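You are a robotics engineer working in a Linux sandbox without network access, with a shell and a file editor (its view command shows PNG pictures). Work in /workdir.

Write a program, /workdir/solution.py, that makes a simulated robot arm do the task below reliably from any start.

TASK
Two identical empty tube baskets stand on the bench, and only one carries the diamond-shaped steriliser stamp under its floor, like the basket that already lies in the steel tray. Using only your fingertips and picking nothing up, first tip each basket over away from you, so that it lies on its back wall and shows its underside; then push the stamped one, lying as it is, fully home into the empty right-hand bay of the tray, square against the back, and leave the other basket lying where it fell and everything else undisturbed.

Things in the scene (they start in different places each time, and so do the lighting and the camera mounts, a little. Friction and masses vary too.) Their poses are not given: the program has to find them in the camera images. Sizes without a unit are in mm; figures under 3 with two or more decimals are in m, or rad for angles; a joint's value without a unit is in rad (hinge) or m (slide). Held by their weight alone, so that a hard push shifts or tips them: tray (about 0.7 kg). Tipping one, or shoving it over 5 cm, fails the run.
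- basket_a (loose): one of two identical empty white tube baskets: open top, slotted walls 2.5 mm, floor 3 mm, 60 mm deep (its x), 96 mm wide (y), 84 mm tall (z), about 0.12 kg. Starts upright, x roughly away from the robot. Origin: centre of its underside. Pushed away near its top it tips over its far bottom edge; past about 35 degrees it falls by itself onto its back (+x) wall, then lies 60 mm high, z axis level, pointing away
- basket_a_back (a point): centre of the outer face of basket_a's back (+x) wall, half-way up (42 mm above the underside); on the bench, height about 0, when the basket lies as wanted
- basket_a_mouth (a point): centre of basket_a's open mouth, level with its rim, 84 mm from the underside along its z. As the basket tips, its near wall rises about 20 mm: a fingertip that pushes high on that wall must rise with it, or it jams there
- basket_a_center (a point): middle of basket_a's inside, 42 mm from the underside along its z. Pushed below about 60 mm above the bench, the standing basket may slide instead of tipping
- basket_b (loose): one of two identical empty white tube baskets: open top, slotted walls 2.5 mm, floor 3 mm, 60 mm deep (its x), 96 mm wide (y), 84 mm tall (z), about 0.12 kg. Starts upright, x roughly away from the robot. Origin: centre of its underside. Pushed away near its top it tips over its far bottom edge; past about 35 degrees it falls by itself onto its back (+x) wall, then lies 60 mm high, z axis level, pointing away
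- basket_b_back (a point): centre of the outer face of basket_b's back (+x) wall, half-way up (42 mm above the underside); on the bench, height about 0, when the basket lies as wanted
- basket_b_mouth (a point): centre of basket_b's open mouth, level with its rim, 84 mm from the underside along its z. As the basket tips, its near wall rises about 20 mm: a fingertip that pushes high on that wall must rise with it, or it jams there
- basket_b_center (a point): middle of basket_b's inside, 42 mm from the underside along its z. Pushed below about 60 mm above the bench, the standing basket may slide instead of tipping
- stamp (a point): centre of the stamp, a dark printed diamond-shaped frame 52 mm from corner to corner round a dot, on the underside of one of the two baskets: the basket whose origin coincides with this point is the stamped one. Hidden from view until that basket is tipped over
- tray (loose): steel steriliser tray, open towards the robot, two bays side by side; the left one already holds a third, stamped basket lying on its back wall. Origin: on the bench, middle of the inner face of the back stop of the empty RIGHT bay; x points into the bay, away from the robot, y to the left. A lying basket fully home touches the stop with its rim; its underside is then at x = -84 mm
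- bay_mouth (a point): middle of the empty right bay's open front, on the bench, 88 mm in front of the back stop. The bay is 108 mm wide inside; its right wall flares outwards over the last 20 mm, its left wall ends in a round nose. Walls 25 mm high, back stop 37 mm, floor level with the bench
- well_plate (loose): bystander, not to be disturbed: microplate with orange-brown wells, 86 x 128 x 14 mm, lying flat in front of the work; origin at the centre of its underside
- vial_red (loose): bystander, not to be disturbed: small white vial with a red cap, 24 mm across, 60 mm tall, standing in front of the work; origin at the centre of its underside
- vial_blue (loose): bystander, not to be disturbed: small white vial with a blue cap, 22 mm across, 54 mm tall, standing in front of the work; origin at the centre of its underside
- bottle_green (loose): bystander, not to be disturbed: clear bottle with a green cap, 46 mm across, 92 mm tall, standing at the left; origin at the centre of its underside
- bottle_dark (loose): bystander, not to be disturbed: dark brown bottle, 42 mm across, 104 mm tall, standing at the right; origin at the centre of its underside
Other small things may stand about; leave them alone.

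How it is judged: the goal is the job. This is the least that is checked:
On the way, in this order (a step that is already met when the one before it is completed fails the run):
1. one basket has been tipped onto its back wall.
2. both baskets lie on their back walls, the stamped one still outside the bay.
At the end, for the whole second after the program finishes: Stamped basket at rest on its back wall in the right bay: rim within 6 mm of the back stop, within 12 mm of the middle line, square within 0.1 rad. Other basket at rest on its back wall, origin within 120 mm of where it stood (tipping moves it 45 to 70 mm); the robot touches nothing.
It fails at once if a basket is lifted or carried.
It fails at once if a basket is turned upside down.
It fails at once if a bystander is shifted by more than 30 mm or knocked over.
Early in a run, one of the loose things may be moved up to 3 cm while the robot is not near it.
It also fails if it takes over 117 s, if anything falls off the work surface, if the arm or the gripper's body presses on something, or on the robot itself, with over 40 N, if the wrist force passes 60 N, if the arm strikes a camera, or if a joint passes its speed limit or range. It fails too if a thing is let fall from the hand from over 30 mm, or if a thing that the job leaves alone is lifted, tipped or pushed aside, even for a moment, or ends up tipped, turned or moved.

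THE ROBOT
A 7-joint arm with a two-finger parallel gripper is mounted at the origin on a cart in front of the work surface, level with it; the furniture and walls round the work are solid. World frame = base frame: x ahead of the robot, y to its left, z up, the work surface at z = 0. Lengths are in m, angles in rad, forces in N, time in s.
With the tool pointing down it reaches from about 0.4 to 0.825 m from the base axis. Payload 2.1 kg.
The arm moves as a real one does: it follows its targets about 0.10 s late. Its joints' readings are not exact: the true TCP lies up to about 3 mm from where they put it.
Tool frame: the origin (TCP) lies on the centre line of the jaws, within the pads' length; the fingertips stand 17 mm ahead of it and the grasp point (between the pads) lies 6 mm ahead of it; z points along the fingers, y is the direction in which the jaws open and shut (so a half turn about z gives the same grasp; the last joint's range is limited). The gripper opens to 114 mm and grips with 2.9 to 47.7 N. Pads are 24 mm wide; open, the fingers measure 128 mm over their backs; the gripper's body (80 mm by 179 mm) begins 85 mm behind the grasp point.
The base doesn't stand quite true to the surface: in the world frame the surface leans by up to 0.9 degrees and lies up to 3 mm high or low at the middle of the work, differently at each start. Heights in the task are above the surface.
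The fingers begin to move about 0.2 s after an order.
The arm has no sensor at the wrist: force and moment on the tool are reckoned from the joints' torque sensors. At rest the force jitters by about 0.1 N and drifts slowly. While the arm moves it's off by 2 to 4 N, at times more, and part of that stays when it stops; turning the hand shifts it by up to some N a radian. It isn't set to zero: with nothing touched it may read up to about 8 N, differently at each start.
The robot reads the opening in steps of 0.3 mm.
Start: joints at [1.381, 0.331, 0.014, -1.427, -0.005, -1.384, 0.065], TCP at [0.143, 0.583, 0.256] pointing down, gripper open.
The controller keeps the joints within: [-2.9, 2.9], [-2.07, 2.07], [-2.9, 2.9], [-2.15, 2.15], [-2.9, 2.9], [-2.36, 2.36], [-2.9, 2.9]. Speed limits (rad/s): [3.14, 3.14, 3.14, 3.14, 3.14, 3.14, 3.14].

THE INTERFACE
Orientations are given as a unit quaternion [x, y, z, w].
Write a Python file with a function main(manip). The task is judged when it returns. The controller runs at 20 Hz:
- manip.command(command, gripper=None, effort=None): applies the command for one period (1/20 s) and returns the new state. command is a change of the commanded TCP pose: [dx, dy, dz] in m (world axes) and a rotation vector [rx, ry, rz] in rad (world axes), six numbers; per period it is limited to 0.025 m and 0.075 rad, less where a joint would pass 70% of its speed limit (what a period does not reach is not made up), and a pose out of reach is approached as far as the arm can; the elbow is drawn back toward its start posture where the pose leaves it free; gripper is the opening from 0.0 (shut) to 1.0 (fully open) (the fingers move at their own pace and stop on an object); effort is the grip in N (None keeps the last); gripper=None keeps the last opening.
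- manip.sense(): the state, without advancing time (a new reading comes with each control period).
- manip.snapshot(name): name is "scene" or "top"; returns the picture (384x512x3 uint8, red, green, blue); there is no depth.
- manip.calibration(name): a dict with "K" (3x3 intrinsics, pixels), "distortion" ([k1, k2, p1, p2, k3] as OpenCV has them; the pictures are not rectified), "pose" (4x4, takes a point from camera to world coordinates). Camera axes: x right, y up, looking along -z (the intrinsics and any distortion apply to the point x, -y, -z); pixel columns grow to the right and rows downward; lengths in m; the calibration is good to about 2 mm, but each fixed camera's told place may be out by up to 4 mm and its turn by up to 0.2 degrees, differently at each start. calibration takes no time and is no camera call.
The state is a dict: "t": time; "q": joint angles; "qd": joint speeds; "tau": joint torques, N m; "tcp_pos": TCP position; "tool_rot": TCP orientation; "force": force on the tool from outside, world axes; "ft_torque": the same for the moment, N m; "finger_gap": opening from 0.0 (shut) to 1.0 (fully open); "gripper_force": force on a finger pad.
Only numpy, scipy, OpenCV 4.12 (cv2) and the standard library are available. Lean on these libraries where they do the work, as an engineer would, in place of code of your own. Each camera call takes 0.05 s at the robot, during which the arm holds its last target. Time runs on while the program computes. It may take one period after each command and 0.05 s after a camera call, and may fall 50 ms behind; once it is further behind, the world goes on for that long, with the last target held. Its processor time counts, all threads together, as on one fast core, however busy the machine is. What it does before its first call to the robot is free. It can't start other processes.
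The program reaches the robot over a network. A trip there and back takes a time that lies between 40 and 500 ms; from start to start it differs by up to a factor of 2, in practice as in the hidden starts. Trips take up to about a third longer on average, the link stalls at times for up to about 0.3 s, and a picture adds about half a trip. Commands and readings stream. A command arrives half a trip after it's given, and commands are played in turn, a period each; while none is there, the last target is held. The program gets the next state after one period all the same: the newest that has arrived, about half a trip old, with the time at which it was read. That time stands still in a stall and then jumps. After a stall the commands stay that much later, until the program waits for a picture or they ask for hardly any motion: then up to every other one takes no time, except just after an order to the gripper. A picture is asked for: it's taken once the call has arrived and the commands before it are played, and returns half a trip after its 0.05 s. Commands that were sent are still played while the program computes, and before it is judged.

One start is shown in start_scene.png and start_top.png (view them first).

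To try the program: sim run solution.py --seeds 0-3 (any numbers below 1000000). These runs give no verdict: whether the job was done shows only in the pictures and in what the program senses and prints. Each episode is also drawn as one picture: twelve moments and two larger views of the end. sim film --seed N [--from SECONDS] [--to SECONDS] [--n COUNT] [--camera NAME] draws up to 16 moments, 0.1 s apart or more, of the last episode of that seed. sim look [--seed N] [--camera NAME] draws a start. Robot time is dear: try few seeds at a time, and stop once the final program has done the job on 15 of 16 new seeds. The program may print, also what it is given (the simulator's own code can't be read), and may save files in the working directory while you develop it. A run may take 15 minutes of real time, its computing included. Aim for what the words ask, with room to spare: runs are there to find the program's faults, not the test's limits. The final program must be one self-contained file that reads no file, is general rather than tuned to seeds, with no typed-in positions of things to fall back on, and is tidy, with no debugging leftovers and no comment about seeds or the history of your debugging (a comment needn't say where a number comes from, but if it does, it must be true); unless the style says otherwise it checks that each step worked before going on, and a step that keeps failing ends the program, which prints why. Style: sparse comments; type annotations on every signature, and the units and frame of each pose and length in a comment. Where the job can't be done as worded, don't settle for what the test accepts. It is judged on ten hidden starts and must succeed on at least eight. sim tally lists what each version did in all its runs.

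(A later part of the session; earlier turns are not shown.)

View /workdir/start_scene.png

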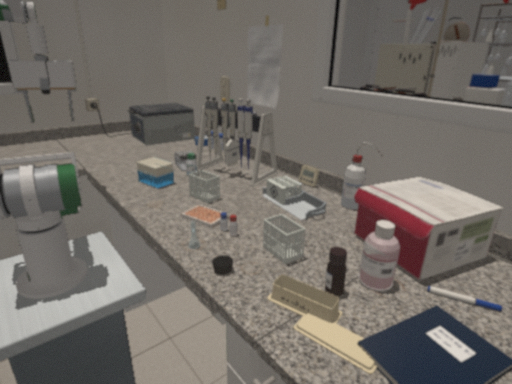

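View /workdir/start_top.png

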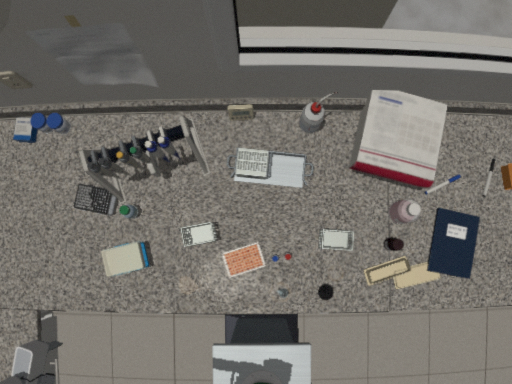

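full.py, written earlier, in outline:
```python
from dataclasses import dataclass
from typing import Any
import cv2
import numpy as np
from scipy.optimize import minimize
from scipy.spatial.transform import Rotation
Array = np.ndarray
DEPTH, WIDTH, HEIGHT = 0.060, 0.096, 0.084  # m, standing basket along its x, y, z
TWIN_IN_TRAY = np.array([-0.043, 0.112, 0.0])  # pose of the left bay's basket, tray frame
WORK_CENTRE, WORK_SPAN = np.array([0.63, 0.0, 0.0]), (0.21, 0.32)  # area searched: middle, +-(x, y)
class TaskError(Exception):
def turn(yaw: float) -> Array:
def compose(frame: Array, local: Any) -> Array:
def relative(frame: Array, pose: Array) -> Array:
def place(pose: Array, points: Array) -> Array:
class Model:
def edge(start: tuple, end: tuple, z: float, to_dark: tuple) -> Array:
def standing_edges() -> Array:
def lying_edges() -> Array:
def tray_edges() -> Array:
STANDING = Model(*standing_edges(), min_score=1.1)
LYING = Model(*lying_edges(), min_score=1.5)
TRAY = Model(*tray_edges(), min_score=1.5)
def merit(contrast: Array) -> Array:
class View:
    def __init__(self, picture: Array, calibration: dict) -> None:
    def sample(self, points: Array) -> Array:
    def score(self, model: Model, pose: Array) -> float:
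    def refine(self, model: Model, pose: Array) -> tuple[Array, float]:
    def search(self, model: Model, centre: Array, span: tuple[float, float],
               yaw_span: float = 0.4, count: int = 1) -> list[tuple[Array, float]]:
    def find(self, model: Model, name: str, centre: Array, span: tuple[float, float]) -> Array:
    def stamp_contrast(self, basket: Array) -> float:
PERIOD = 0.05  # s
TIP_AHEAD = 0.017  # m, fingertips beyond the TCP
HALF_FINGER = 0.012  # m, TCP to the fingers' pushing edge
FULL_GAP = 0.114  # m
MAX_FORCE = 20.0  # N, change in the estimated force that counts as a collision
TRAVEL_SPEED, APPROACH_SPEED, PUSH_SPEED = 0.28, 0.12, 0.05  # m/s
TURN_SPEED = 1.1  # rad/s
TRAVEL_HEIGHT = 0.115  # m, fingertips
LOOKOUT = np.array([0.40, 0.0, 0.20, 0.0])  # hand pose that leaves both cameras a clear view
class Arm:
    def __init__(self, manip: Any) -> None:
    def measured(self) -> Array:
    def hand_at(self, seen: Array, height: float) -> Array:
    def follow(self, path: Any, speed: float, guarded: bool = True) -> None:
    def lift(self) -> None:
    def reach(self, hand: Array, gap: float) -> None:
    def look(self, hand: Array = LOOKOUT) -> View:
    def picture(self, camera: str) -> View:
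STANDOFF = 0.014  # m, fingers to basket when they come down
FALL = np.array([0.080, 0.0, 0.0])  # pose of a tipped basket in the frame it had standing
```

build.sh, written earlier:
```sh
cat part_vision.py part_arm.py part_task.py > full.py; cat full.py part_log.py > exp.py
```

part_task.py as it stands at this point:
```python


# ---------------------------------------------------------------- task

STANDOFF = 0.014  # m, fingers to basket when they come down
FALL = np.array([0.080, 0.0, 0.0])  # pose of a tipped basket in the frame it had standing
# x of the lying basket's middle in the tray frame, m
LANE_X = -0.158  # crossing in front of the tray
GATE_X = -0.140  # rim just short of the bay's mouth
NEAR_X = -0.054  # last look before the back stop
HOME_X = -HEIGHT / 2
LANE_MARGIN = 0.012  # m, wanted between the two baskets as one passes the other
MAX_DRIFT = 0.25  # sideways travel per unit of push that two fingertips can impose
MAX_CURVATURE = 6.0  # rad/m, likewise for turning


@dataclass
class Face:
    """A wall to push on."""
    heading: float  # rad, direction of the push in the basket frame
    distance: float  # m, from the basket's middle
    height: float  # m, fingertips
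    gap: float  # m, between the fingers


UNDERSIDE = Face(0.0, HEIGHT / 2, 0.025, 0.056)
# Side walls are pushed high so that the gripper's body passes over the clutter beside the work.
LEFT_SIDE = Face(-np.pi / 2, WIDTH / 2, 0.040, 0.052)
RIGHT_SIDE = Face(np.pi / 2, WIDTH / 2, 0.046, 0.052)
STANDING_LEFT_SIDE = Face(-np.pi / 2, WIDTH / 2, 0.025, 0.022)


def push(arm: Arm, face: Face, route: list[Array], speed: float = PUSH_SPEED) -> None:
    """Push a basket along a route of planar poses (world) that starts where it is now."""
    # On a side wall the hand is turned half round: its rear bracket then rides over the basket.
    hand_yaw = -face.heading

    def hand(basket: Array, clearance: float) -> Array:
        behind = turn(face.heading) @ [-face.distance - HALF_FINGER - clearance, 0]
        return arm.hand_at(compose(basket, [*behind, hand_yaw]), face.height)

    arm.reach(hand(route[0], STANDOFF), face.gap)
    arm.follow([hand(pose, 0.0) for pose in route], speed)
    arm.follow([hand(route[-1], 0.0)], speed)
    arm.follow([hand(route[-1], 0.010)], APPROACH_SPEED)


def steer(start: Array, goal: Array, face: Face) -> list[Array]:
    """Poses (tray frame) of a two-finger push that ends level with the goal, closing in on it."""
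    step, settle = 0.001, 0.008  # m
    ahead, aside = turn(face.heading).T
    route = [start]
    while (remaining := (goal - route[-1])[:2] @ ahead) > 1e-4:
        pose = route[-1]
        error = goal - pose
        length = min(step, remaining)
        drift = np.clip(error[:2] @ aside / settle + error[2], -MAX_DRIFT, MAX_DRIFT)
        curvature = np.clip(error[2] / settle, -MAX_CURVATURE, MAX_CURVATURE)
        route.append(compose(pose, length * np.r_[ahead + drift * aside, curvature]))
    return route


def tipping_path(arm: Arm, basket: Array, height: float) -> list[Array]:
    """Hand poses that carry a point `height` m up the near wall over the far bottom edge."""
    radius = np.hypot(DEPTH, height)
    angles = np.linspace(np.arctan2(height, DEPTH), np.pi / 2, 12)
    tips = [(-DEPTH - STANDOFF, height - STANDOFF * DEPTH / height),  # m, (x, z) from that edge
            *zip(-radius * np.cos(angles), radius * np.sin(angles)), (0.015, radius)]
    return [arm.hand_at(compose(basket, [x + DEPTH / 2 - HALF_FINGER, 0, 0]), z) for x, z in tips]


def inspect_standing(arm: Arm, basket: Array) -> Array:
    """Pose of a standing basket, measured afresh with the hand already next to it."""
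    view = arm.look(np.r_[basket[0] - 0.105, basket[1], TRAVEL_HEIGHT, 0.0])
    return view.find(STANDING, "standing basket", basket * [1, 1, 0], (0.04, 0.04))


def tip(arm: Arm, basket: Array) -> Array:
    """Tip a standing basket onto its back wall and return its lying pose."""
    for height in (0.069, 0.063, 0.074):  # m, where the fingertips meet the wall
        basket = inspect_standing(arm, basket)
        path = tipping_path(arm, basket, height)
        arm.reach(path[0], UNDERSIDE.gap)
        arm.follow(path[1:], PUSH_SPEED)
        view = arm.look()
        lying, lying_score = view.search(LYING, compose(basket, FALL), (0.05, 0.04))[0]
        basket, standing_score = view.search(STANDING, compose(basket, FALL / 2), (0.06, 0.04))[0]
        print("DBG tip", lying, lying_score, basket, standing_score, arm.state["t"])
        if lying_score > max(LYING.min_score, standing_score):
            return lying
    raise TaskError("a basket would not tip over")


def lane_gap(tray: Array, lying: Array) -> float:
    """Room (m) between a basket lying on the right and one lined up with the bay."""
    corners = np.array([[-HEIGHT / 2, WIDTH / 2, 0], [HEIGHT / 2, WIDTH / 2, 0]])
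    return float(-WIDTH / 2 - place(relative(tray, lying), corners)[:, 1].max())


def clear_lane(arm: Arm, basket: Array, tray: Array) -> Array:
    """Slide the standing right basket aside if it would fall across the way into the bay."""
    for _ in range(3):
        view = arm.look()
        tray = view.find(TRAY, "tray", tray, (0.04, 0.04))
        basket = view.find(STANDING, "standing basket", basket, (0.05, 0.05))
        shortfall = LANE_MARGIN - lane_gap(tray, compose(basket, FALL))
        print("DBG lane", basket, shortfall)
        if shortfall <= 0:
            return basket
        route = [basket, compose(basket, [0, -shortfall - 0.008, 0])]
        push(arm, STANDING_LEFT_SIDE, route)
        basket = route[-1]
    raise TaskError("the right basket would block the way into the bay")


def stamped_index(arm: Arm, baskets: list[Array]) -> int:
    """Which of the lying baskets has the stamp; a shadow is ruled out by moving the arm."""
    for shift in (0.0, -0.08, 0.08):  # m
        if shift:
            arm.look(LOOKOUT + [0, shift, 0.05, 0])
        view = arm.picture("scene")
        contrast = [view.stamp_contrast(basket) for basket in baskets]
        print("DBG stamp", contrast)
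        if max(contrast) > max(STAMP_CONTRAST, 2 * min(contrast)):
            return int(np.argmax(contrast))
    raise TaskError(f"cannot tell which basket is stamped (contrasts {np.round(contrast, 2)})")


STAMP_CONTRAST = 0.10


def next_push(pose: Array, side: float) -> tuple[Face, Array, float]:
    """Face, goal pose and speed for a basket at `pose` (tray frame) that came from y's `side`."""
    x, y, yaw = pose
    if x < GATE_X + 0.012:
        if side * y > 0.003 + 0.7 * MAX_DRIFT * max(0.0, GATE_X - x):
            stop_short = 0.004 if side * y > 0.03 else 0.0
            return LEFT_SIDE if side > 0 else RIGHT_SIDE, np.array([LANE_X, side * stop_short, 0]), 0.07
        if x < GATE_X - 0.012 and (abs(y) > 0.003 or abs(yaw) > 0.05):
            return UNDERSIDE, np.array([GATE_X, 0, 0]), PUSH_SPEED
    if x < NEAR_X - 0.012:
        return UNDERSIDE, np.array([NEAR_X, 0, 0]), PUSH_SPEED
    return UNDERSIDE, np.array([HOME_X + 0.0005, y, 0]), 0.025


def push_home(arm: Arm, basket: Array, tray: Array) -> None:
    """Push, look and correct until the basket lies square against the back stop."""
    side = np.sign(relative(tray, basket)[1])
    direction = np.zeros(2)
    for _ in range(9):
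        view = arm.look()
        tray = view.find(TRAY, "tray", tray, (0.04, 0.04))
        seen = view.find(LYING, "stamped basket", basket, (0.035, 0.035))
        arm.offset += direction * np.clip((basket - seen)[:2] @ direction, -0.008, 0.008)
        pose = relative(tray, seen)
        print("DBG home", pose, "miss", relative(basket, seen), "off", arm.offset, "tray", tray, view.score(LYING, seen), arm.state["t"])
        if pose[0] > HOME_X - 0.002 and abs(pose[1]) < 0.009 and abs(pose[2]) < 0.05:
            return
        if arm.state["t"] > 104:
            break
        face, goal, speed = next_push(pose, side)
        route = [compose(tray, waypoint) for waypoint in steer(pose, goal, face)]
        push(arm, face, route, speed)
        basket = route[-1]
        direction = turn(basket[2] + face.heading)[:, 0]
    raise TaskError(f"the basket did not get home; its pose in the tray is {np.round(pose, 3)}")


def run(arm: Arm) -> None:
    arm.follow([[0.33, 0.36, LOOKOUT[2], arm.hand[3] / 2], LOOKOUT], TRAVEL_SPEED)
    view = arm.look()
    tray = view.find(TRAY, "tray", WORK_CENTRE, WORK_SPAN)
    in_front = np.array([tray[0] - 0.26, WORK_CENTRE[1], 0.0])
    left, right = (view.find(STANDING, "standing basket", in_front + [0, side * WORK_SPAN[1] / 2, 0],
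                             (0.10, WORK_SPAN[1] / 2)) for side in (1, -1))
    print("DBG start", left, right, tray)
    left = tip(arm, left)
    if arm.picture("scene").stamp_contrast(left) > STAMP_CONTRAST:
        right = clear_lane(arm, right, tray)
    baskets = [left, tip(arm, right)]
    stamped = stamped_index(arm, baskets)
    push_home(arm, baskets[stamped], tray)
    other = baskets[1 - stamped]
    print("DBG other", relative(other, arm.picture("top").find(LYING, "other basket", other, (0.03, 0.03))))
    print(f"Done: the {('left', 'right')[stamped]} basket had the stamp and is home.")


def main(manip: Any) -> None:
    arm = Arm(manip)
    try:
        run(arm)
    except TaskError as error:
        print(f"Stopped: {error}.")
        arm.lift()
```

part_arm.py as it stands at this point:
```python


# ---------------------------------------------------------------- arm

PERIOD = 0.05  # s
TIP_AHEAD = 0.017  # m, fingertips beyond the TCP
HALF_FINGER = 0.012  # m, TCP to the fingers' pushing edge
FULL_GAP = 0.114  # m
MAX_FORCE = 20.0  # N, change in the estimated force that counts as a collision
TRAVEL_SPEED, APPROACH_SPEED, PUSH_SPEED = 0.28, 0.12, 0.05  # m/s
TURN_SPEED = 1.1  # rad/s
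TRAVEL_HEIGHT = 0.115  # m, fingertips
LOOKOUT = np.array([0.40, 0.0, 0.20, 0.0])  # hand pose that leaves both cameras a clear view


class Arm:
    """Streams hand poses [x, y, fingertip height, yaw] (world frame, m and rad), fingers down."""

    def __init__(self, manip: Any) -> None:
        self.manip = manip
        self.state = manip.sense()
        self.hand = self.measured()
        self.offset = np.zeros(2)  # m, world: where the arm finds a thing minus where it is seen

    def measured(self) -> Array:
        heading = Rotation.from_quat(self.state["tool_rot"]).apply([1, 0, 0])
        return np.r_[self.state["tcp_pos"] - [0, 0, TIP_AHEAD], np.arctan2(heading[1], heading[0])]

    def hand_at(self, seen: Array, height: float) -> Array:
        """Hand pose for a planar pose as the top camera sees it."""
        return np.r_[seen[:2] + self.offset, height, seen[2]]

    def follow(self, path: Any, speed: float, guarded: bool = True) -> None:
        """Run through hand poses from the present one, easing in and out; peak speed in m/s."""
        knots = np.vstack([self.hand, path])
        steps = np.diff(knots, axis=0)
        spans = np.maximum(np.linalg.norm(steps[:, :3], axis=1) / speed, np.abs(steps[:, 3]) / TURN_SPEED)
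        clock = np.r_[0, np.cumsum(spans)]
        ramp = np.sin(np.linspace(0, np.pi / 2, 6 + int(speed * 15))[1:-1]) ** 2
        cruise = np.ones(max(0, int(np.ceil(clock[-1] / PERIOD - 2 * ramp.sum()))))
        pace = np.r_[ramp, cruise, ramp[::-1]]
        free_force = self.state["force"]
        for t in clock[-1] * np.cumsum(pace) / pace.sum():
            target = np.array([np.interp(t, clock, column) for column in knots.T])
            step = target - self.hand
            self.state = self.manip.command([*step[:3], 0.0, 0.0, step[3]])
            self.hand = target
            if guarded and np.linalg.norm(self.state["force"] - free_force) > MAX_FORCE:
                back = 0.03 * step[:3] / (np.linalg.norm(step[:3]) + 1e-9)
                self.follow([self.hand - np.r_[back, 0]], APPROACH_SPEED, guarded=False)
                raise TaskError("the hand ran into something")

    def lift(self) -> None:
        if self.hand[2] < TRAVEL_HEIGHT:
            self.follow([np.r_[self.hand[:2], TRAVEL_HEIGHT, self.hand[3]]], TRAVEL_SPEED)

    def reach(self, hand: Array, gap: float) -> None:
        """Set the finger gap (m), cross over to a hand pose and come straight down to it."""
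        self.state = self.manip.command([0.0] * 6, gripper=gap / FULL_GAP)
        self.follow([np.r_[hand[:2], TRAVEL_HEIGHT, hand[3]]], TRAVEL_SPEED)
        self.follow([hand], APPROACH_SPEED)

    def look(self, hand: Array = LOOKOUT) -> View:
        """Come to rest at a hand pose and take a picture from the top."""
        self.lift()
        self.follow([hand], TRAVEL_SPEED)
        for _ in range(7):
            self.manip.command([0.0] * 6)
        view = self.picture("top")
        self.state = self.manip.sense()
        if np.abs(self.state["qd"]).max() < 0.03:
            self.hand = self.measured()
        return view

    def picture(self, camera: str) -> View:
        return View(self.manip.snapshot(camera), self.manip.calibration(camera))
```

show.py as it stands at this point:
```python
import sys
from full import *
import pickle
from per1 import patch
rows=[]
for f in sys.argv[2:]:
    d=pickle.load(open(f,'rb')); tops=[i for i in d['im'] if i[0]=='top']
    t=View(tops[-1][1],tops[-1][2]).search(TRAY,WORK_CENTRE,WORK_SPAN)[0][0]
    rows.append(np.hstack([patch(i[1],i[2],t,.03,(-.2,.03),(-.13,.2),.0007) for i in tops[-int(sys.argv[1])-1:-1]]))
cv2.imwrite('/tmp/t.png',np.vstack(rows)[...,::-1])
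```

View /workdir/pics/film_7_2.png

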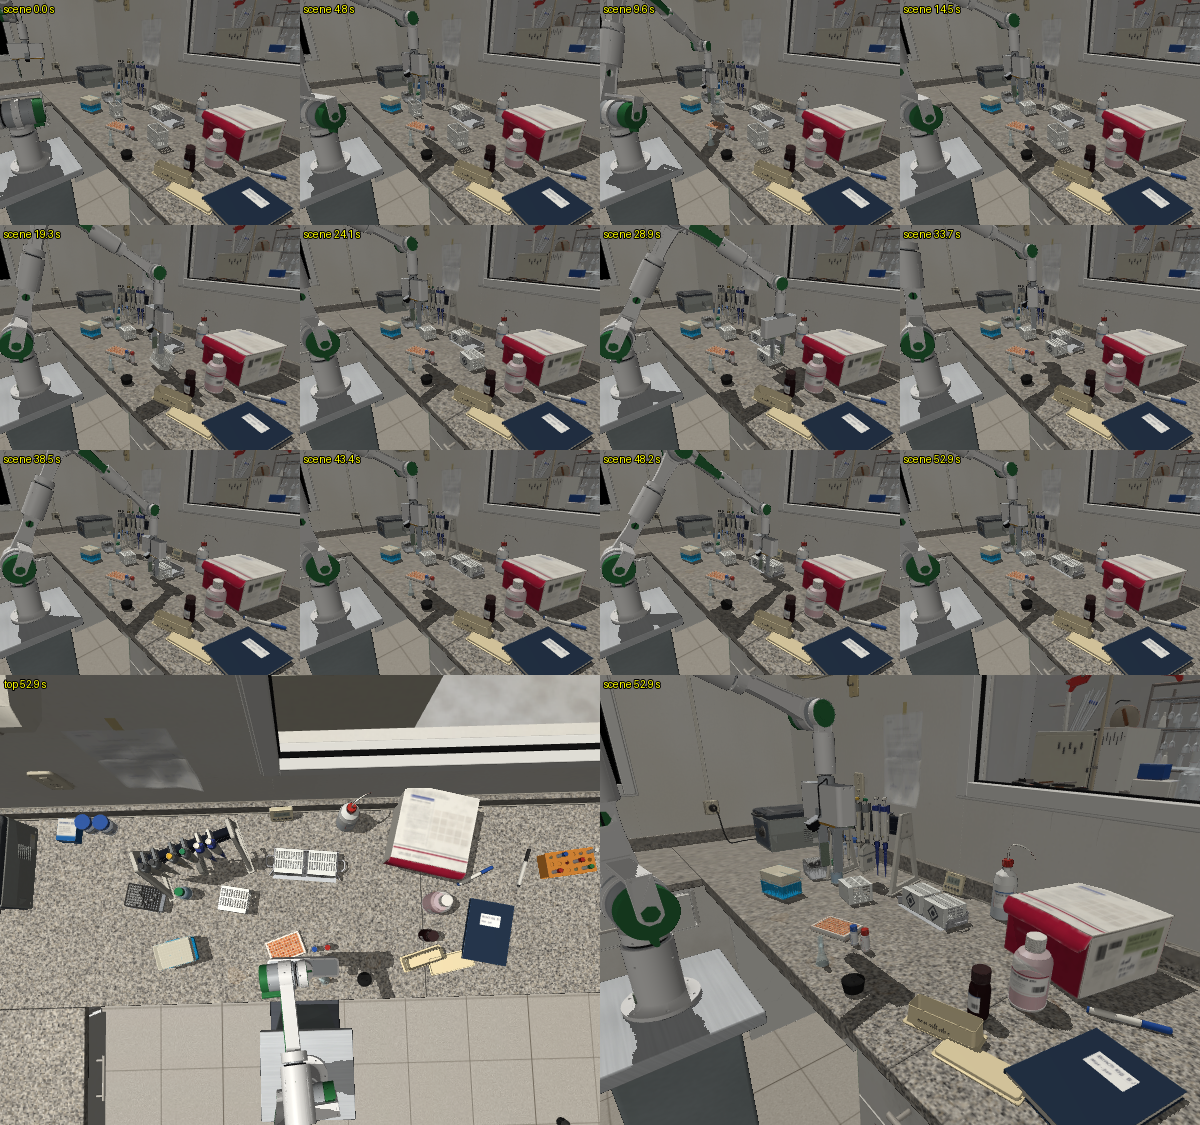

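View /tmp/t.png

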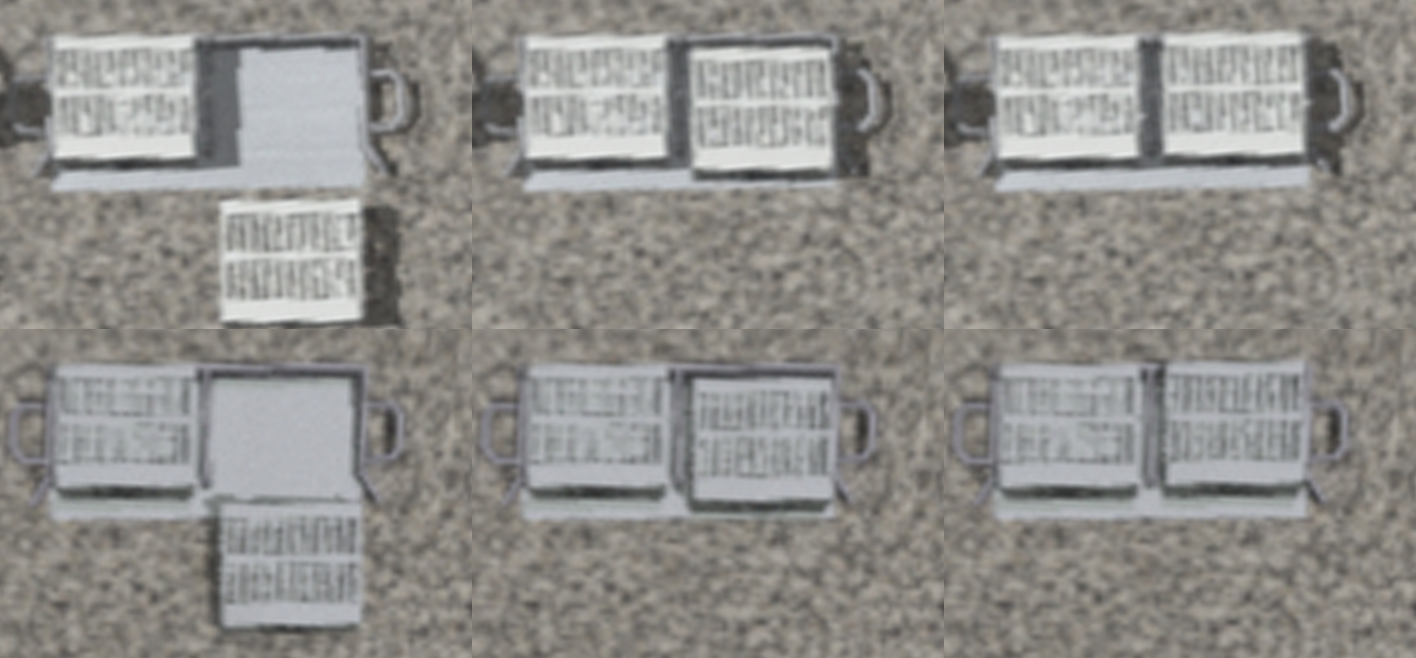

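```bash
cd /workdir; cat > an.py <<'E'
import sys
from full import *
import pickle
np.set_printoptions(precision=2,suppress=True,linewidth=200)
for f in sys.argv[1:]:
    d=pickle.load(open(f,'rb')); tops=[i for i in d['im'] if i[0]=='top']
    t=View(*tops[5][1:3]).search(TRAY,WORK_CENTRE,WORK_SPAN)[0][0]
    for i in tops[-5:]:
        v=View(*i[1:3]); print(round(i[3]['t'],1),relative(t,v.refine(LYING,compose(t,TWIN_IN_TRAY))[0])*1000,relative(t,v.search(LYING,compose(t,[-.1,0,0]),(.09,.03))[0][0])*1000)
    k=tops[-3][4]; st=d['st'][k:]; j=int(np.argmax([s['tcp_pos'][0] for c,s in st]))
    print(np.array([s['tcp_pos'][0]*1000 for c,s in st[j-24:j+6]])); print(np.array([s['force'][0] for c,s in st[j-24:j+6]]))
E
python3 an.py data/r218695_2076.pkl data/r218705_2077.pkl
```

```text
24.6 [-43.13 111.94  -3.58] [-52.51 -15.5  -21.6 ]
34.9 [-43.14 111.96  -4.11] [-156.77   -0.89   -5.41]
43.4 [-43.12 111.98  -4.96] [-52.3   -1.22  -4.09]
51.0 [-43.07 111.9   -3.8 ] [-42.27  -1.58  -8.53]
51.3 [-43.04 111.89  -3.15] [-42.19  -1.63  -7.24]
[650.66 651.87 653.16 654.44 655.7  656.96 657.64 657.55 658.17 660.43 661.81 663.33 664.71 665.91 666.79 667.23 667.27 667.29 667.3  667.31 667.32 667.33 667.36 667.45 667.53 667.32 667.2  664.35
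 661.58 659.62]
[-4.49 -4.11 -3.55 -2.85 -2.98 -3.83 -3.32 -3.49 -5.24 -5.67 -5.38 -4.08 -3.91 -3.73 -3.78 -4.21 -4.55 -4.82 -4.69 -4.79 -4.86 -5.21 -5.43 -5.73 -4.15 -2.12 -1.23 -1.54 -1.02 -1.2 ]
34.3 [-43.08 111.99  -8.68] [-171.32   -6.23   -9.67]
41.4 [-43.06 112.01  -8.06] [-139.66    0.36   -7.26]
49.9 [-43.07 112.04  -8.7 ] [-54.01  -0.79   2.04]
57.8 [-42.96 112.02  -7.96] [-42.51  -1.02  -0.06]
58.4 [-43.02 111.97  -7.13] [-42.55  -1.03  -2.53]
[669.32 670.38 671.43 672.24 672.15 673.12 675.11 676.53 678.05 679.49 680.61 682.07 682.66 683.01 683.02 683.03 683.03 683.05 683.05 683.06 683.07 683.07 683.12 683.16 683.45 683.43 683.41 683.41
 683.41 676.05]
[ 1.24  1.33  1.34  1.47  1.69  0.1   0.89  0.11  0.14  0.93  1.76  1.2   1.82  1.26  1.04  0.82  0.83  0.95  0.82  0.79  0.67  0.4  -0.15 -0.78 -0.68  1.81  1.81  1.81  1.81  4.7 ]
```

```bash
cd /workdir; python3 - <<'E'
s=open('part_task.py').read()
s=s.replace('''    side = np.sign(relative(tray, basket)[1])
    direction = np.zeros(2)
    for _ in range(9):
        view = arm.look()
        tray = view.find(TRAY, "tray", tray, (0.04, 0.04))
        seen = view.find(LYING, "stamped basket", basket, (0.035, 0.035))
        arm.offset += direction * np.clip((basket - seen)[:2] @ direction, -0.008, 0.008)
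        pose = relative(tray, seen)
        print("DBG home", pose, "miss", relative(basket, seen), "off", arm.offset, "tray", tray, view.score(LYING, seen), arm.state["t"])
''','''    view = arm.look()
    tray = view.find(TRAY, "tray", tray, (0.04, 0.04))
    # The pushed basket will hide the empty bay, so the tray is tracked by the basket it holds.
    twin = view.refine(LYING, compose(tray, TWIN_IN_TRAY))[0]
    tray_from_twin = relative(twin, tray)
    side = np.sign(relative(tray, basket)[1])
    direction = np.zeros(2)
    for _ in range(9):
        twin = view.find(LYING, "basket in the left bay", twin, (0.035, 0.035))
        tray = compose(twin, tray_from_twin)
        seen = view.find(LYING, "stamped basket", basket, (0.035, 0.035))
        arm.offset += direction * np.clip((basket - seen)[:2] @ direction, -0.008, 0.008)
        pose = relative(tray, seen)
        print("DBG home", pose, "miss", relative(basket, seen), "off", arm.offset, "tray", tray, round(view.score(LYING, seen),2), arm.state["t"])
''')
s=s.replace('''face.heading)[:, 0]
''','''face.heading)[:, 0]
        view = arm.look()
''')
s=s.replace("HOME_X + 0.0005","HOME_X + 0.0015")
s=s.replace('''    arm.follow([hand(route[-1], 0.0)], speed)
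''','''    arm.hold(0.3)
''')
s=s.replace('''        view = arm.picture("scene")
        contrast = [view.stamp_contrast(basket) for basket in baskets]
''','''        top, scene = arm.picture("top"), arm.picture("scene")
        contrast = [scene.stamp_contrast(top.find(LYING, "lying basket", basket, (0.035, 0.035)))
                    for basket in baskets]
''')
s=s.replace('''

STAMP_CONTRAST = 0.10
''','').replace("MAX_DRIFT = 0.25","STAMP_CONTRAST = 0.10\nMAX_DRIFT = 0.25")
open('part_task.py','w').write(s)
s=open('part_arm.py').read()
s=s.replace('''        for _ in range(7):
            self.manip.command([0.0] * 6)
''','''        self.hold(0.35)
''').replace('''    def lift(self)''','''    def hold(self, seconds: float) -> None:
        for _ in range(round(seconds / PERIOD)):
            self.state = self.manip.command([0.0] * 6)

    def lift(self)''')
open('part_arm.py','w').write(s)
E
sh build.sh; cat > t3.py <<'E'
from full import *
import pickle
np.set_printoptions(precision=3,suppress=True,linewidth=200)
S=pickle.load(open('set.pkl','rb')); R=pickle.load(open('R.pkl','rb'))
for s,(im,cal) in S.items():
    v=View(im,cal); f=np.array([R[s][2][0]-.26,0,0])
    for k in (1,-1):
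        b=v.search(STANDING,f+[0,k*.16,0],(.1,.16),count=2)
        if b[0][1]-b[1][1]<.45: print(s,b)
E
python3 t3.py; sim run exp.py --seeds 10,43,35,44
```

```text
3 [(array([ 0.491,  0.204, -0.005]), np.float64(2.1298415660858154)), (array([0.448, 0.061, 0.053]), np.float64(1.726686716079712))]
6 [(array([ 0.509,  0.192, -0.096]), np.float64(1.4349455833435059)), (array([0.557, 0.065, 0.277]), np.float64(1.0531656742095947))]
8 [(array([ 0.522,  0.202, -0.062]), np.float64(1.37096107006073)), (array([0.587, 0.236, 0.001]), np.float64(1.137614369392395))]
15 [(array([ 0.511,  0.188, -0.084]), np.float64(1.4141385555267334)), (array([0.589, 0.234, 0.007]), np.float64(0.9737918376922607))]
15 [(array([ 0.505, -0.182,  0.16 ]), np.float64(1.4848755598068237)), (array([ 0.544, -0.092,  0.184]), np.float64(1.0684435367584229))]
21 [(array([ 0.511, -0.214,  0.092]), np.float64(1.4638035297393799)), (array([ 0.513, -0.273,  0.001]), np.float64(1.1682782173156738))]
37 [(array([0.501, 0.206, 0.081]), np.float64(1.5503625869750977)), (array([0.429, 0.28 , 0.232]), np.float64(1.1061687469482422))]
41 [(array([0.523, 0.199, 0.053]), np.float64(1.6298696994781494)), (array([0.447, 0.059, 0.335]), np.float64(1.536458969116211))]
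43 [(array([ 0.504, -0.211, -0.104]), np.float64(1.629542350769043)), (array([ 0.431, -0.278, -0.345]), np.float64(1.1990437507629395))]
59 [(array([0.496, 0.19 , 0.215]), np.float64(1.4387180805206299)), (array([ 0.588,  0.236, -0.028]), np.float64(0.9898226261138916))]
seed 10: ran (31.87 s, 0.78 s of it while the program computed)
  peaks (forces smoothed over 0.04 s; joint_speed as a share of its limit): {'wrist_N': 3.37, 'joint_speed': 0.31}
  printed:
    DBG start [ 0.5067  0.1889 -0.0724] [ 0.5025 -0.1813  0.1619] [ 0.7835 -0.0799 -0.0881]
    DBG tip [ 0.5642  0.1868 -0.1433] 1.266035556793213 [ 0.5399  0.1868 -0.0955] 2.1545820236206055 13.1833
    DBG tip [ 0.6405  0.18   -0.089 ] 1.3560454845428467 [ 0.6136  0.1792 -0.1185] 2.3947415351867676 21.6917
    DBG tip [ 0.6477  0.1793 -0.1197] 1.3566871881484985 [ 0.6335  0.177  -0.1199] 2.3869450092315674 30.4417
    Stopped: a basket would not tip over.
    data/r218863_2200.pkl
seed 43: ran (33.28 s, 0.75 s of it while the program computed)
  peaks (forces smoothed over 0.04 s; joint_speed as a share of its limit): {'wrist_N': 3.04, 'joint_speed': 0.19}
  printed:
    DBG start [0.5065 0.1948 0.1803] [ 0.5013 -0.2097 -0.0976] [ 0.7748 -0.089   0.0901]
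    DBG tip [0.5898 0.2134 0.18  ] 1.4355360269546509 [0.5635 0.2046 0.1733] 2.0987985134124756 13.5667
    DBG tip [0.6306 0.2209 0.1773] 1.4584325551986694 [0.6053 0.2126 0.1982] 2.160799980163574 22.8583
    DBG tip [0.6461 0.2263 0.2394] 1.3053276538848877 [0.6213 0.216  0.2106] 2.181178092956543 31.8083
    Stopped: a basket would not tip over.
    data/r218885_2197.pkl
seed 35: ran (62.68 s, 0.94 s of it while the program computed)
  peaks (forces smoothed over 0.04 s; joint_speed as a share of its limit): {'wrist_N': 4.16, 'joint_speed': 0.43}
  printed:
    DBG start [0.4866 0.1814 0.1736] [ 0.5158 -0.1848 -0.1498] [ 0.7634 -0.0618  0.1089]
    DBG tip [0.5714 0.1952 0.1644] 2.9062235355377197 [0.5753 0.2124 0.158 ] 1.188206434249878 13.075
    DBG lane [ 0.4987 -0.1646 -0.151 ] 0.023239868766984927
    DBG lane [ 0.4929 -0.1975 -0.1666] -0.00968356751040161
    DBG tip [ 0.5755 -0.2117 -0.1752] 2.8635988235473633 [ 0.5687 -0.1881 -0.1648] 1.048360824584961 31.4417
    DBG stamp [0.26345086097717285, 0.013238072395324707]
    DBG home [-0.163   0.2765  0.0544] miss [-0.      0.     -0.0007] off [0. 0.] tray [ 0.7635 -0.0619  0.1092] 2.9 33.45
    DBG home [-0.1592  0.0022 -0.0076] miss [-0.0015 -0.0017 -0.0097] off [-0.0002  0.0017] tray [ 0.7632 -0.0622  0.1071] 2.76 45.0583
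    DBG home [-0.0588 -0.0001 -0.0078] miss [-0.0044  0.0001 -0.0045] off [0.0042 0.0022] tray [ 0.7636 -0.0618  0.1105] 2.39 53.4167
    DBG home [-0.0421  0.0008  0.0057] miss [0.001  0.0006 0.0081] off [0.0032 0.0021] tray [ 0.7663 -0.0616  0.1122] 2.72 61.0333
    DBG other [-0.     -0.      0.0006]
    Done: the left basket had the stamp and is home.
    data/r218921_2202.pkl
seed 44: ran (42.65 s, 0.75 s of it while the program computed)
  peaks (forces smoothed over 0.04 s; joint_speed as a share of its limit): {'wrist_N': 1.85, 'joint_speed': 0.24}
  printed:
    DBG start [ 0.4951  0.2268 -0.0556] [ 0.5161 -0.2011 -0.0882] [ 0.7624 -0.0749  0.1221]
    DBG tip [ 0.5854  0.2208 -0.0634] 2.8371360301971436 [ 0.5584  0.2165 -0.044 ] 0.9199734926223755 13.8083
    DBG tip [ 0.5467 -0.202  -0.0557] 1.473649263381958 [ 0.5215 -0.2138 -0.0648] 2.3801333904266357 23.1417
    DBG tip [ 0.5654 -0.2235 -0.0037] 1.620069980621338 [ 0.5962 -0.2193 -0.0407] 2.8697171211242676 32.1
    DBG tip [ 0.655  -0.2264 -0.046 ] 1.1679716110229492 [ 0.6154 -0.2201 -0.0398] 2.5271055698394775 41.1583
    Stopped: a basket would not tip over.
    data/r218908_2201.pkl
seed 10 drawn, picture: /workdir/pics/film_11_10.png
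seed 35 drawn, picture: /workdir/pics/film_11_35.png
seed 43 drawn, picture: /workdir/pics/film_11_43.png
seed 44 drawn, picture: /workdir/pics/film_11_44.png
4 run
```

```bash
cd /workdir; sim film --seed 10 --from 8.6 --to 11 --n 12;  sim film --seed 44 --from 18.6 --to 21 --n 12; sim film --seed 44 --from 19.4 --to 20.2 --n 2; python3 -c "
import cv2,glob,os
for f in sorted(glob.glob('pics/part*'),key=os.path.getmtime): print(f,cv2.imread(f).shape)
import pickle,numpy as np
np.set_printoptions(precision=4,suppress=True,linewidth=200)
for f,i in (('data/r218863_2200.pkl',1),('data/r218908_2201.pkl',4)):
  d=pickle.load(open(f,'rb')); k=d['im'][i][4]
  for c,s in d['st'][k+15:k+90:2]: print(round(s['t'],2),s['tcp_pos']-[0,0,.017],s['force'].round(1))
"
```

```text
picture: /workdir/pics/part_2_10.png
picture: /workdir/pics/part_3_44.png
picture: /workdir/pics/part_4_44.png
pics/part_0_2.png (675, 1200, 3)
pics/part_1_2.png (900, 1200, 3)
pics/part_2_10.png (675, 1200, 3)
pics/part_3_44.png (675, 1200, 3)
pics/part_4_44.png (450, 1200, 3)
7.43 [0.4378 0.1923 0.115 ] [1.8 4.8 2.1]
7.53 [0.447  0.1926 0.1151] [0.9 5.5 2.2]
7.63 [0.4511 0.1919 0.115 ] [1.1 5.6 1.3]
7.73 [0.452  0.1919 0.115 ] [2.7 5.3 2.3]
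7.83 [0.4516 0.1933 0.114 ] [3.4 4.9 1.7]
7.92 [0.4522 0.195  0.1086] [3.6 5.5 4.6]
8.03 [0.453  0.1949 0.0965] [3.6 5.6 4.1]
8.13 [0.4518 0.194  0.0841] [3.9 6.7 3.6]
8.22 [0.4515 0.1936 0.0742] [2.  4.8 3. ]
8.32 [0.4511 0.1932 0.0638] [5.7 6.3 5.9]
8.43 [0.451  0.193  0.0577] [4.  5.9 4.6]
8.53 [0.4514 0.1931 0.0571] [2.8 6.3 4.2]
8.63 [0.451  0.192  0.0575] [2.2 5.6 4.3]
8.73 [0.4536 0.1913 0.0605] [2.8 6.1 1.9]
8.83 [0.4596 0.1921 0.0643] [1.8 5.2 0.4]
8.93 [0.4644 0.1923 0.0679] [2.6 4.5 2.3]
9.03 [0.4662 0.1913 0.0711] [4.  4.8 1.5]
9.13 [0.4705 0.1911 0.0741] [2.2 4.2 0.5]
9.23 [0.4751 0.191  0.077 ] [1.9 3.8 0.6]
9.33 [0.4796 0.1908 0.0796] [ 3.4  4.5 -1.5]
9.43 [0.4837 0.1906 0.0818] [2.4 5.7 1.1]
9.53 [0.4887 0.1903 0.084 ] [ 1.7  5.9 -0.8]
9.63 [0.4934 0.19   0.0859] [ 1.1  7.4 -0.1]
9.73 [0.4981 0.1897 0.0875] [1.9 5.8 2.3]
9.83 [0.5032 0.1894 0.0889] [0.9 6.2 2.7]
9.93 [0.508 0.189 0.09 ] [1.5 5.9 2.7]
10.03 [0.5128 0.1886 0.0907] [0.9 6.2 2.4]
10.13 [0.5176 0.1883 0.0912] [1.9 5.7 1.5]
10.22 [0.5221 0.188  0.0915] [2.5 6.  1.7]
10.33 [0.5274 0.1876 0.0916] [2.4 5.9 1.9]
10.43 [0.5323 0.1872 0.0916] [1.3 6.6 1.4]
10.53 [0.5368 0.1869 0.0915] [2.4 5.9 1.6]
10.63 [0.5412 0.1872 0.0916] [2.9 5.6 2.6]
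10.72 [0.5408 0.187  0.0916] [3.  5.5 2.7]
10.83 [0.5403 0.1868 0.0918] [3.1 5.1 3.7]
10.93 [0.5397 0.1867 0.0934] [2.6 5.4 2.6]
11.03 [0.5397 0.1867 0.0985] [1.4 4.5 0.2]
11.13 [0.54   0.1867 0.1048] [4.2 6.5 1.7]
17.04 [ 0.4257 -0.2046  0.1162] [ 1.  -4.   1.4]
17.13 [ 0.4323 -0.2061  0.1161] [ 1.  -1.7  1.4]
17.24 [ 0.4369 -0.2071  0.1158] [ 0.4 -3.3  0.3]
17.34 [ 0.4389 -0.2072  0.1157] [ 0.9 -5.1  0.4]
17.44 [ 0.4393 -0.2075  0.1155] [ 1.1 -4.5  1. ]
17.54 [ 0.441  -0.2082  0.1147] [ 0.3 -2.5  2.1]
17.64 [ 0.4413 -0.2085  0.1076] [ 1.6 -4.9  2.1]
17.73 [ 0.4404 -0.2082  0.0969] [ 3.2 -5.   3. ]
17.84 [ 0.4398 -0.2078  0.0837] [ 3.  -4.3  3.2]
17.94 [ 0.4394 -0.2077  0.0719] [ 3.6 -2.2  1.2]
18.04 [ 0.439  -0.2075  0.0625] [ 4.5 -5.3  2.8]
18.14 [ 0.4389 -0.2075  0.0582] [ 4.2 -3.6  2.1]
18.24 [ 0.4394 -0.2073  0.0577] [ 3.6 -4.1  2.3]
18.34 [ 0.439  -0.2067  0.0581] [ 3.4 -4.1  2.3]
18.44 [ 0.4416 -0.2065  0.0615] [ 1.6 -2.2  0.1]
18.54 [ 0.4484 -0.2081  0.0652] [ 0.8 -3.7  1.1]
18.64 [ 0.4514 -0.208   0.0687] [ 2.7 -3.8  0.4]
18.74 [ 0.4545 -0.2081  0.0719] [ 1.9 -3.9  2.6]
18.84 [ 0.4592 -0.2086  0.075 ] [ 1.8 -4.6  0.7]
18.94 [ 0.4636 -0.209   0.0778] [ 1.2 -4.5 -0.5]
19.03 [ 0.4677 -0.2094  0.0802] [ 0.5 -4.1 -0.9]
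19.14 [ 0.4726 -0.2098  0.0827] [ 1.6 -3.6  0. ]
19.24 [ 0.4772 -0.2102  0.0848] [-0.3 -2.2  0.4]
19.33 [ 0.4823 -0.2107  0.0866] [ 2.3 -2.9 -0.6]
19.43 [ 0.4876 -0.2115  0.0882] [ 1.4 -2.1 -0. ]
19.43 [ 0.4879 -0.2114  0.0883] [ 1.6 -2.7  0.2]
19.64 [ 0.4968 -0.2117  0.0906] [ 1.  -5.2  0.1]
19.74 [ 0.4988 -0.2117  0.0909] [ 1.5 -4.1  0.4]
19.84 [ 0.4993 -0.2115  0.0913] [ 1.1 -3.8  0. ]
19.94 [ 0.5041 -0.2118  0.0918] [ 1.  -3.5  1.8]
20.04 [ 0.5111 -0.2129  0.0922] [ 0.3 -5.2  1.6]
20.14 [ 0.5156 -0.213   0.0922] [ 1.4 -6.7  1.4]
20.23 [ 0.5199 -0.2132  0.0922] [-0.9 -5.1  1.6]
20.34 [ 0.5248 -0.2135  0.0921] [ 1.1 -5.5  0.9]
20.44 [ 0.5275 -0.2136  0.0921] [ 0.6 -4.2 -0. ]
20.54 [ 0.5279 -0.2137  0.0922] [ 0.6 -4.3  0. ]
20.63 [ 0.5277 -0.2137  0.0922] [ 1.2 -5.1  0.1]
20.74 [ 0.5273 -0.2136  0.0937] [ 2.  -5.1 -0.6]
```

```bash
cd /workdir; cat > zoom.py <<'E'
import sys,subprocess,cv2,numpy as np
seed,t0,t1,n,cx,cy=sys.argv[1],*map(float,sys.argv[2:7]); cam=sys.argv[7] if len(sys.argv)>7 else 'scene'; cx=int(cx);cy=int(cy)
ts=np.linspace(t0,t1,int(n)); o=[]
for a,b in zip(ts[::2],ts[1::2]):
    f=subprocess.run(f'sim film --seed {seed} --from {a} --to {b} --n 2 --camera {cam}',shell=True,capture_output=True,text=True).stdout.split()[-1]
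    im=cv2.imread(f)
    for k,t in ((0,a),(600,b)):
        c=cv2.resize(im[cy-45:cy+35,k+cx-40:k+cx+40],None,fx=5,fy=5,interpolation=cv2.INTER_CUBIC); cv2.putText(c,'%.1f'%t,(5,20),0,.7,(0,255,255),2); o.append(c)
cv2.imwrite('/tmp/t.png',np.vstack([np.hstack(o[i:i+4]) for i in range(0,len(o),4)]))
E
python3 zoom.py 44 18.4 20.6 12 335 265
```

View /tmp/t.png

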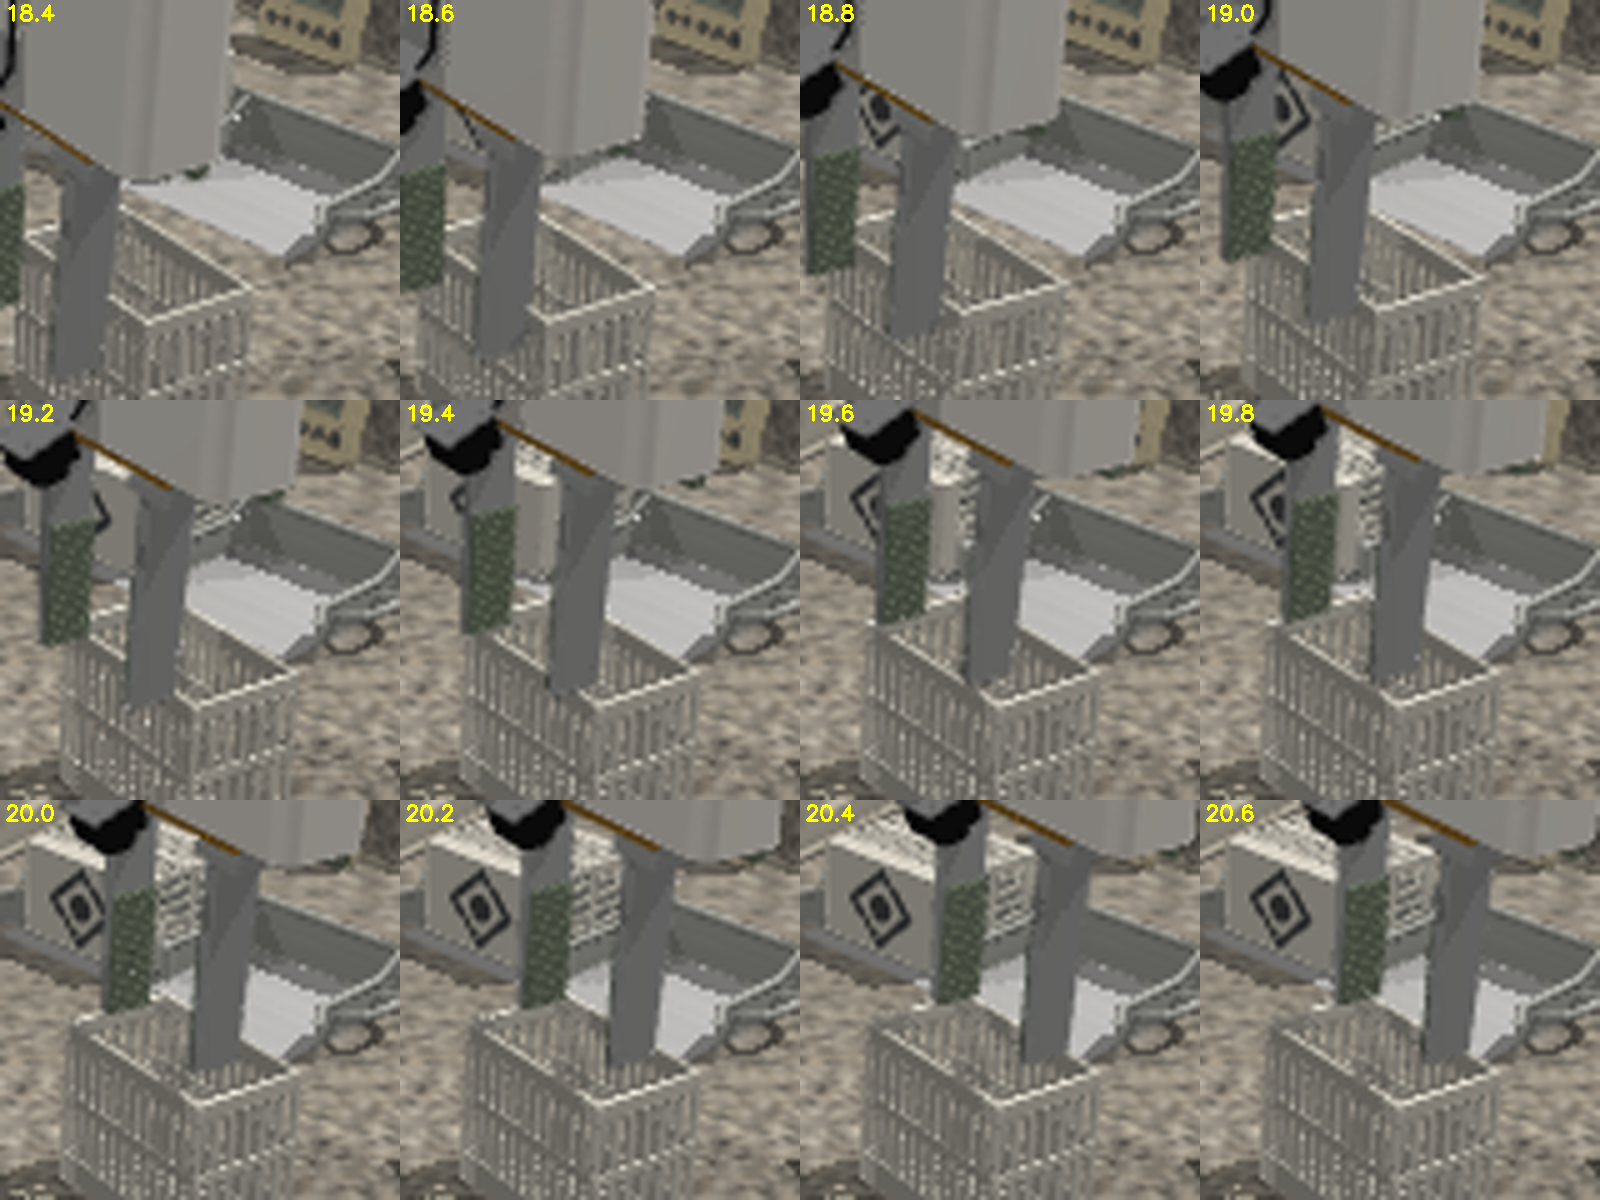

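```bash
cd /workdir; cat > part_exp.py <<'E'
def main(manip):
    arm=Arm(manip)
    arm.follow([[0.33, 0.36, LOOKOUT[2], arm.hand[3] / 2], LOOKOUT], TRAVEL_SPEED)
    view=arm.look()
    bs=[view.find(STANDING,'b',np.array([.51,s*.2,0]),(.06,.06)) for s in (1,-1)]
    # (speed, slope, end height, closed)
    T=[[(.05,.85,.078,0),(.015,.85,.078,0),(.015,.4,.078,0),(.05,0,.078,0),(.015,1.5,.078,0),(.15,.85,.078,0)],
       [(.05,.85,.078,0),(.015,.85,.078,0),(.05,.85,.078,1),(.015,.85,.078,1),(.05,.4,.078,0),(.05,.85,.068,0)]]
    for b,tests in zip(bs,T):
        b=inspect_standing(arm,b)
        for v,sl,h,closed in tests:
            half=.007 if closed else .012; yaw=(np.pi/2 if closed else 0)
            P=lambda x: arm.hand_at(compose(b,[-.03-half+x,0,yaw]),h+(x-.015)*sl)
            arm.reach(P(-.008),0 if closed else .056); arm.hold(.2)
            arm.follow([P(.015)],v); arm.hold(.2); arm.picture('scene'); t=arm.manip.sense()['t']
            arm.follow([P(-.008)],.04)
            n=inspect_standing(arm,b); print(v,sl,h,closed,'slide',relative(b,n)*1000,t); b=n
E
cat part_vision.py part_arm.py part_task.py part_exp.py part_log.py > probe2.py; sim run probe2.py --seeds 10
```

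```text
seed 10: ran (98.22 s, 0.19 s of it while the program computed)
  peaks (forces smoothed over 0.04 s; joint_speed as a share of its limit): {'wrist_N': 3.36, 'joint_speed': 0.34}
  printed:
    0.05 0.85 0.078 0 slide [ 15.5577   0.6978 -14.0119] 9.2333
    0.015 0.85 0.078 0 slide [15.5088  0.635  -5.1971] 17.1
    0.015 0.4 0.078 0 slide [ 15.0927   0.6028 -13.4713] 24.5083
    0.05 0 0.078 0 slide [ 14.9557   0.8257 -12.5796] 30.575
    0.015 1.5 0.078 0 slide [ 16.2282   0.6389 -14.8536] 39.0917
    0.15 0.85 0.078 0 slide [ 15.9518   0.7756 -12.0014] 45.4833
    0.05 0.85 0.078 0 slide [13.7595 -0.4683 -2.4316] 54.2583
    0.015 0.85 0.078 0 slide [ 13.969   -0.4119 -10.9015] 62.0667
    0.05 0.85 0.078 1 slide [13.9787 -0.414  -0.1271] 69.65
    0.015 0.85 0.078 1 slide [13.9709 -0.3196 -1.4127] 79.8417
    0.05 0.4 0.078 0 slide [13.6032 -0.5541 -7.4442] 87.175
    0.05 0.85 0.068 0 slide [14.2724  0.1023 -8.6999] 93.5167
    data/r219229_2404.pkl
seed 10 drawn, picture: /workdir/pics/film_12_10.png
1 run
```

```bash
cd /workdir; cat > part_exp.py <<'E'
def main(manip):
    arm=Arm(manip)
    arm.follow([[0.33, 0.36, LOOKOUT[2], arm.hand[3] / 2], LOOKOUT], TRAVEL_SPEED)
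    view=arm.look()
    b=view.find(STANDING,'b',np.array([.51,-.2,0]),(.06,.06))
    b=inspect_standing(arm,b)
    for v,sl,h in [(.04,.85,.080),(.04,1.5,.080),(.04,1.2,.068)]:
            P=lambda x: arm.hand_at(compose(b,[-.03+.057+x,0,-np.pi/2]),h+(x-.015)*sl)
            arm.reach(P(-.008),.114); arm.hold(.2)
            arm.follow([P(.015)],v); arm.hold(.2); arm.picture('scene'); t=arm.manip.sense()['t']
            arm.follow([P(-.008)],.04)
            n=inspect_standing(arm,b); print(v,sl,h,'slide',relative(b,n)*1000,t); b=n
E
cat part_vision.py part_arm.py part_task.py part_exp.py part_log.py > probe2.py; sim run probe2.py --seeds 10
```

```text
seed 10: ran (33.89 s)
  peaks (forces smoothed over 0.04 s; joint_speed as a share of its limit): {'wrist_N': 3.36, 'joint_speed': 0.37}
  printed:
    0.04 0.85 0.08 slide [13.5721 -0.1461 -6.763 ] 10.3417
    0.04 1.5 0.08 slide [ 14.3301  -0.6912 -16.3065] 19.15
    0.04 1.2 0.068 slide [14.5224 -0.553  -6.2533] 28.1667
    data/r219328_2439.pkl
seed 10 drawn, picture: /workdir/pics/film_13_10.png
1 run
```

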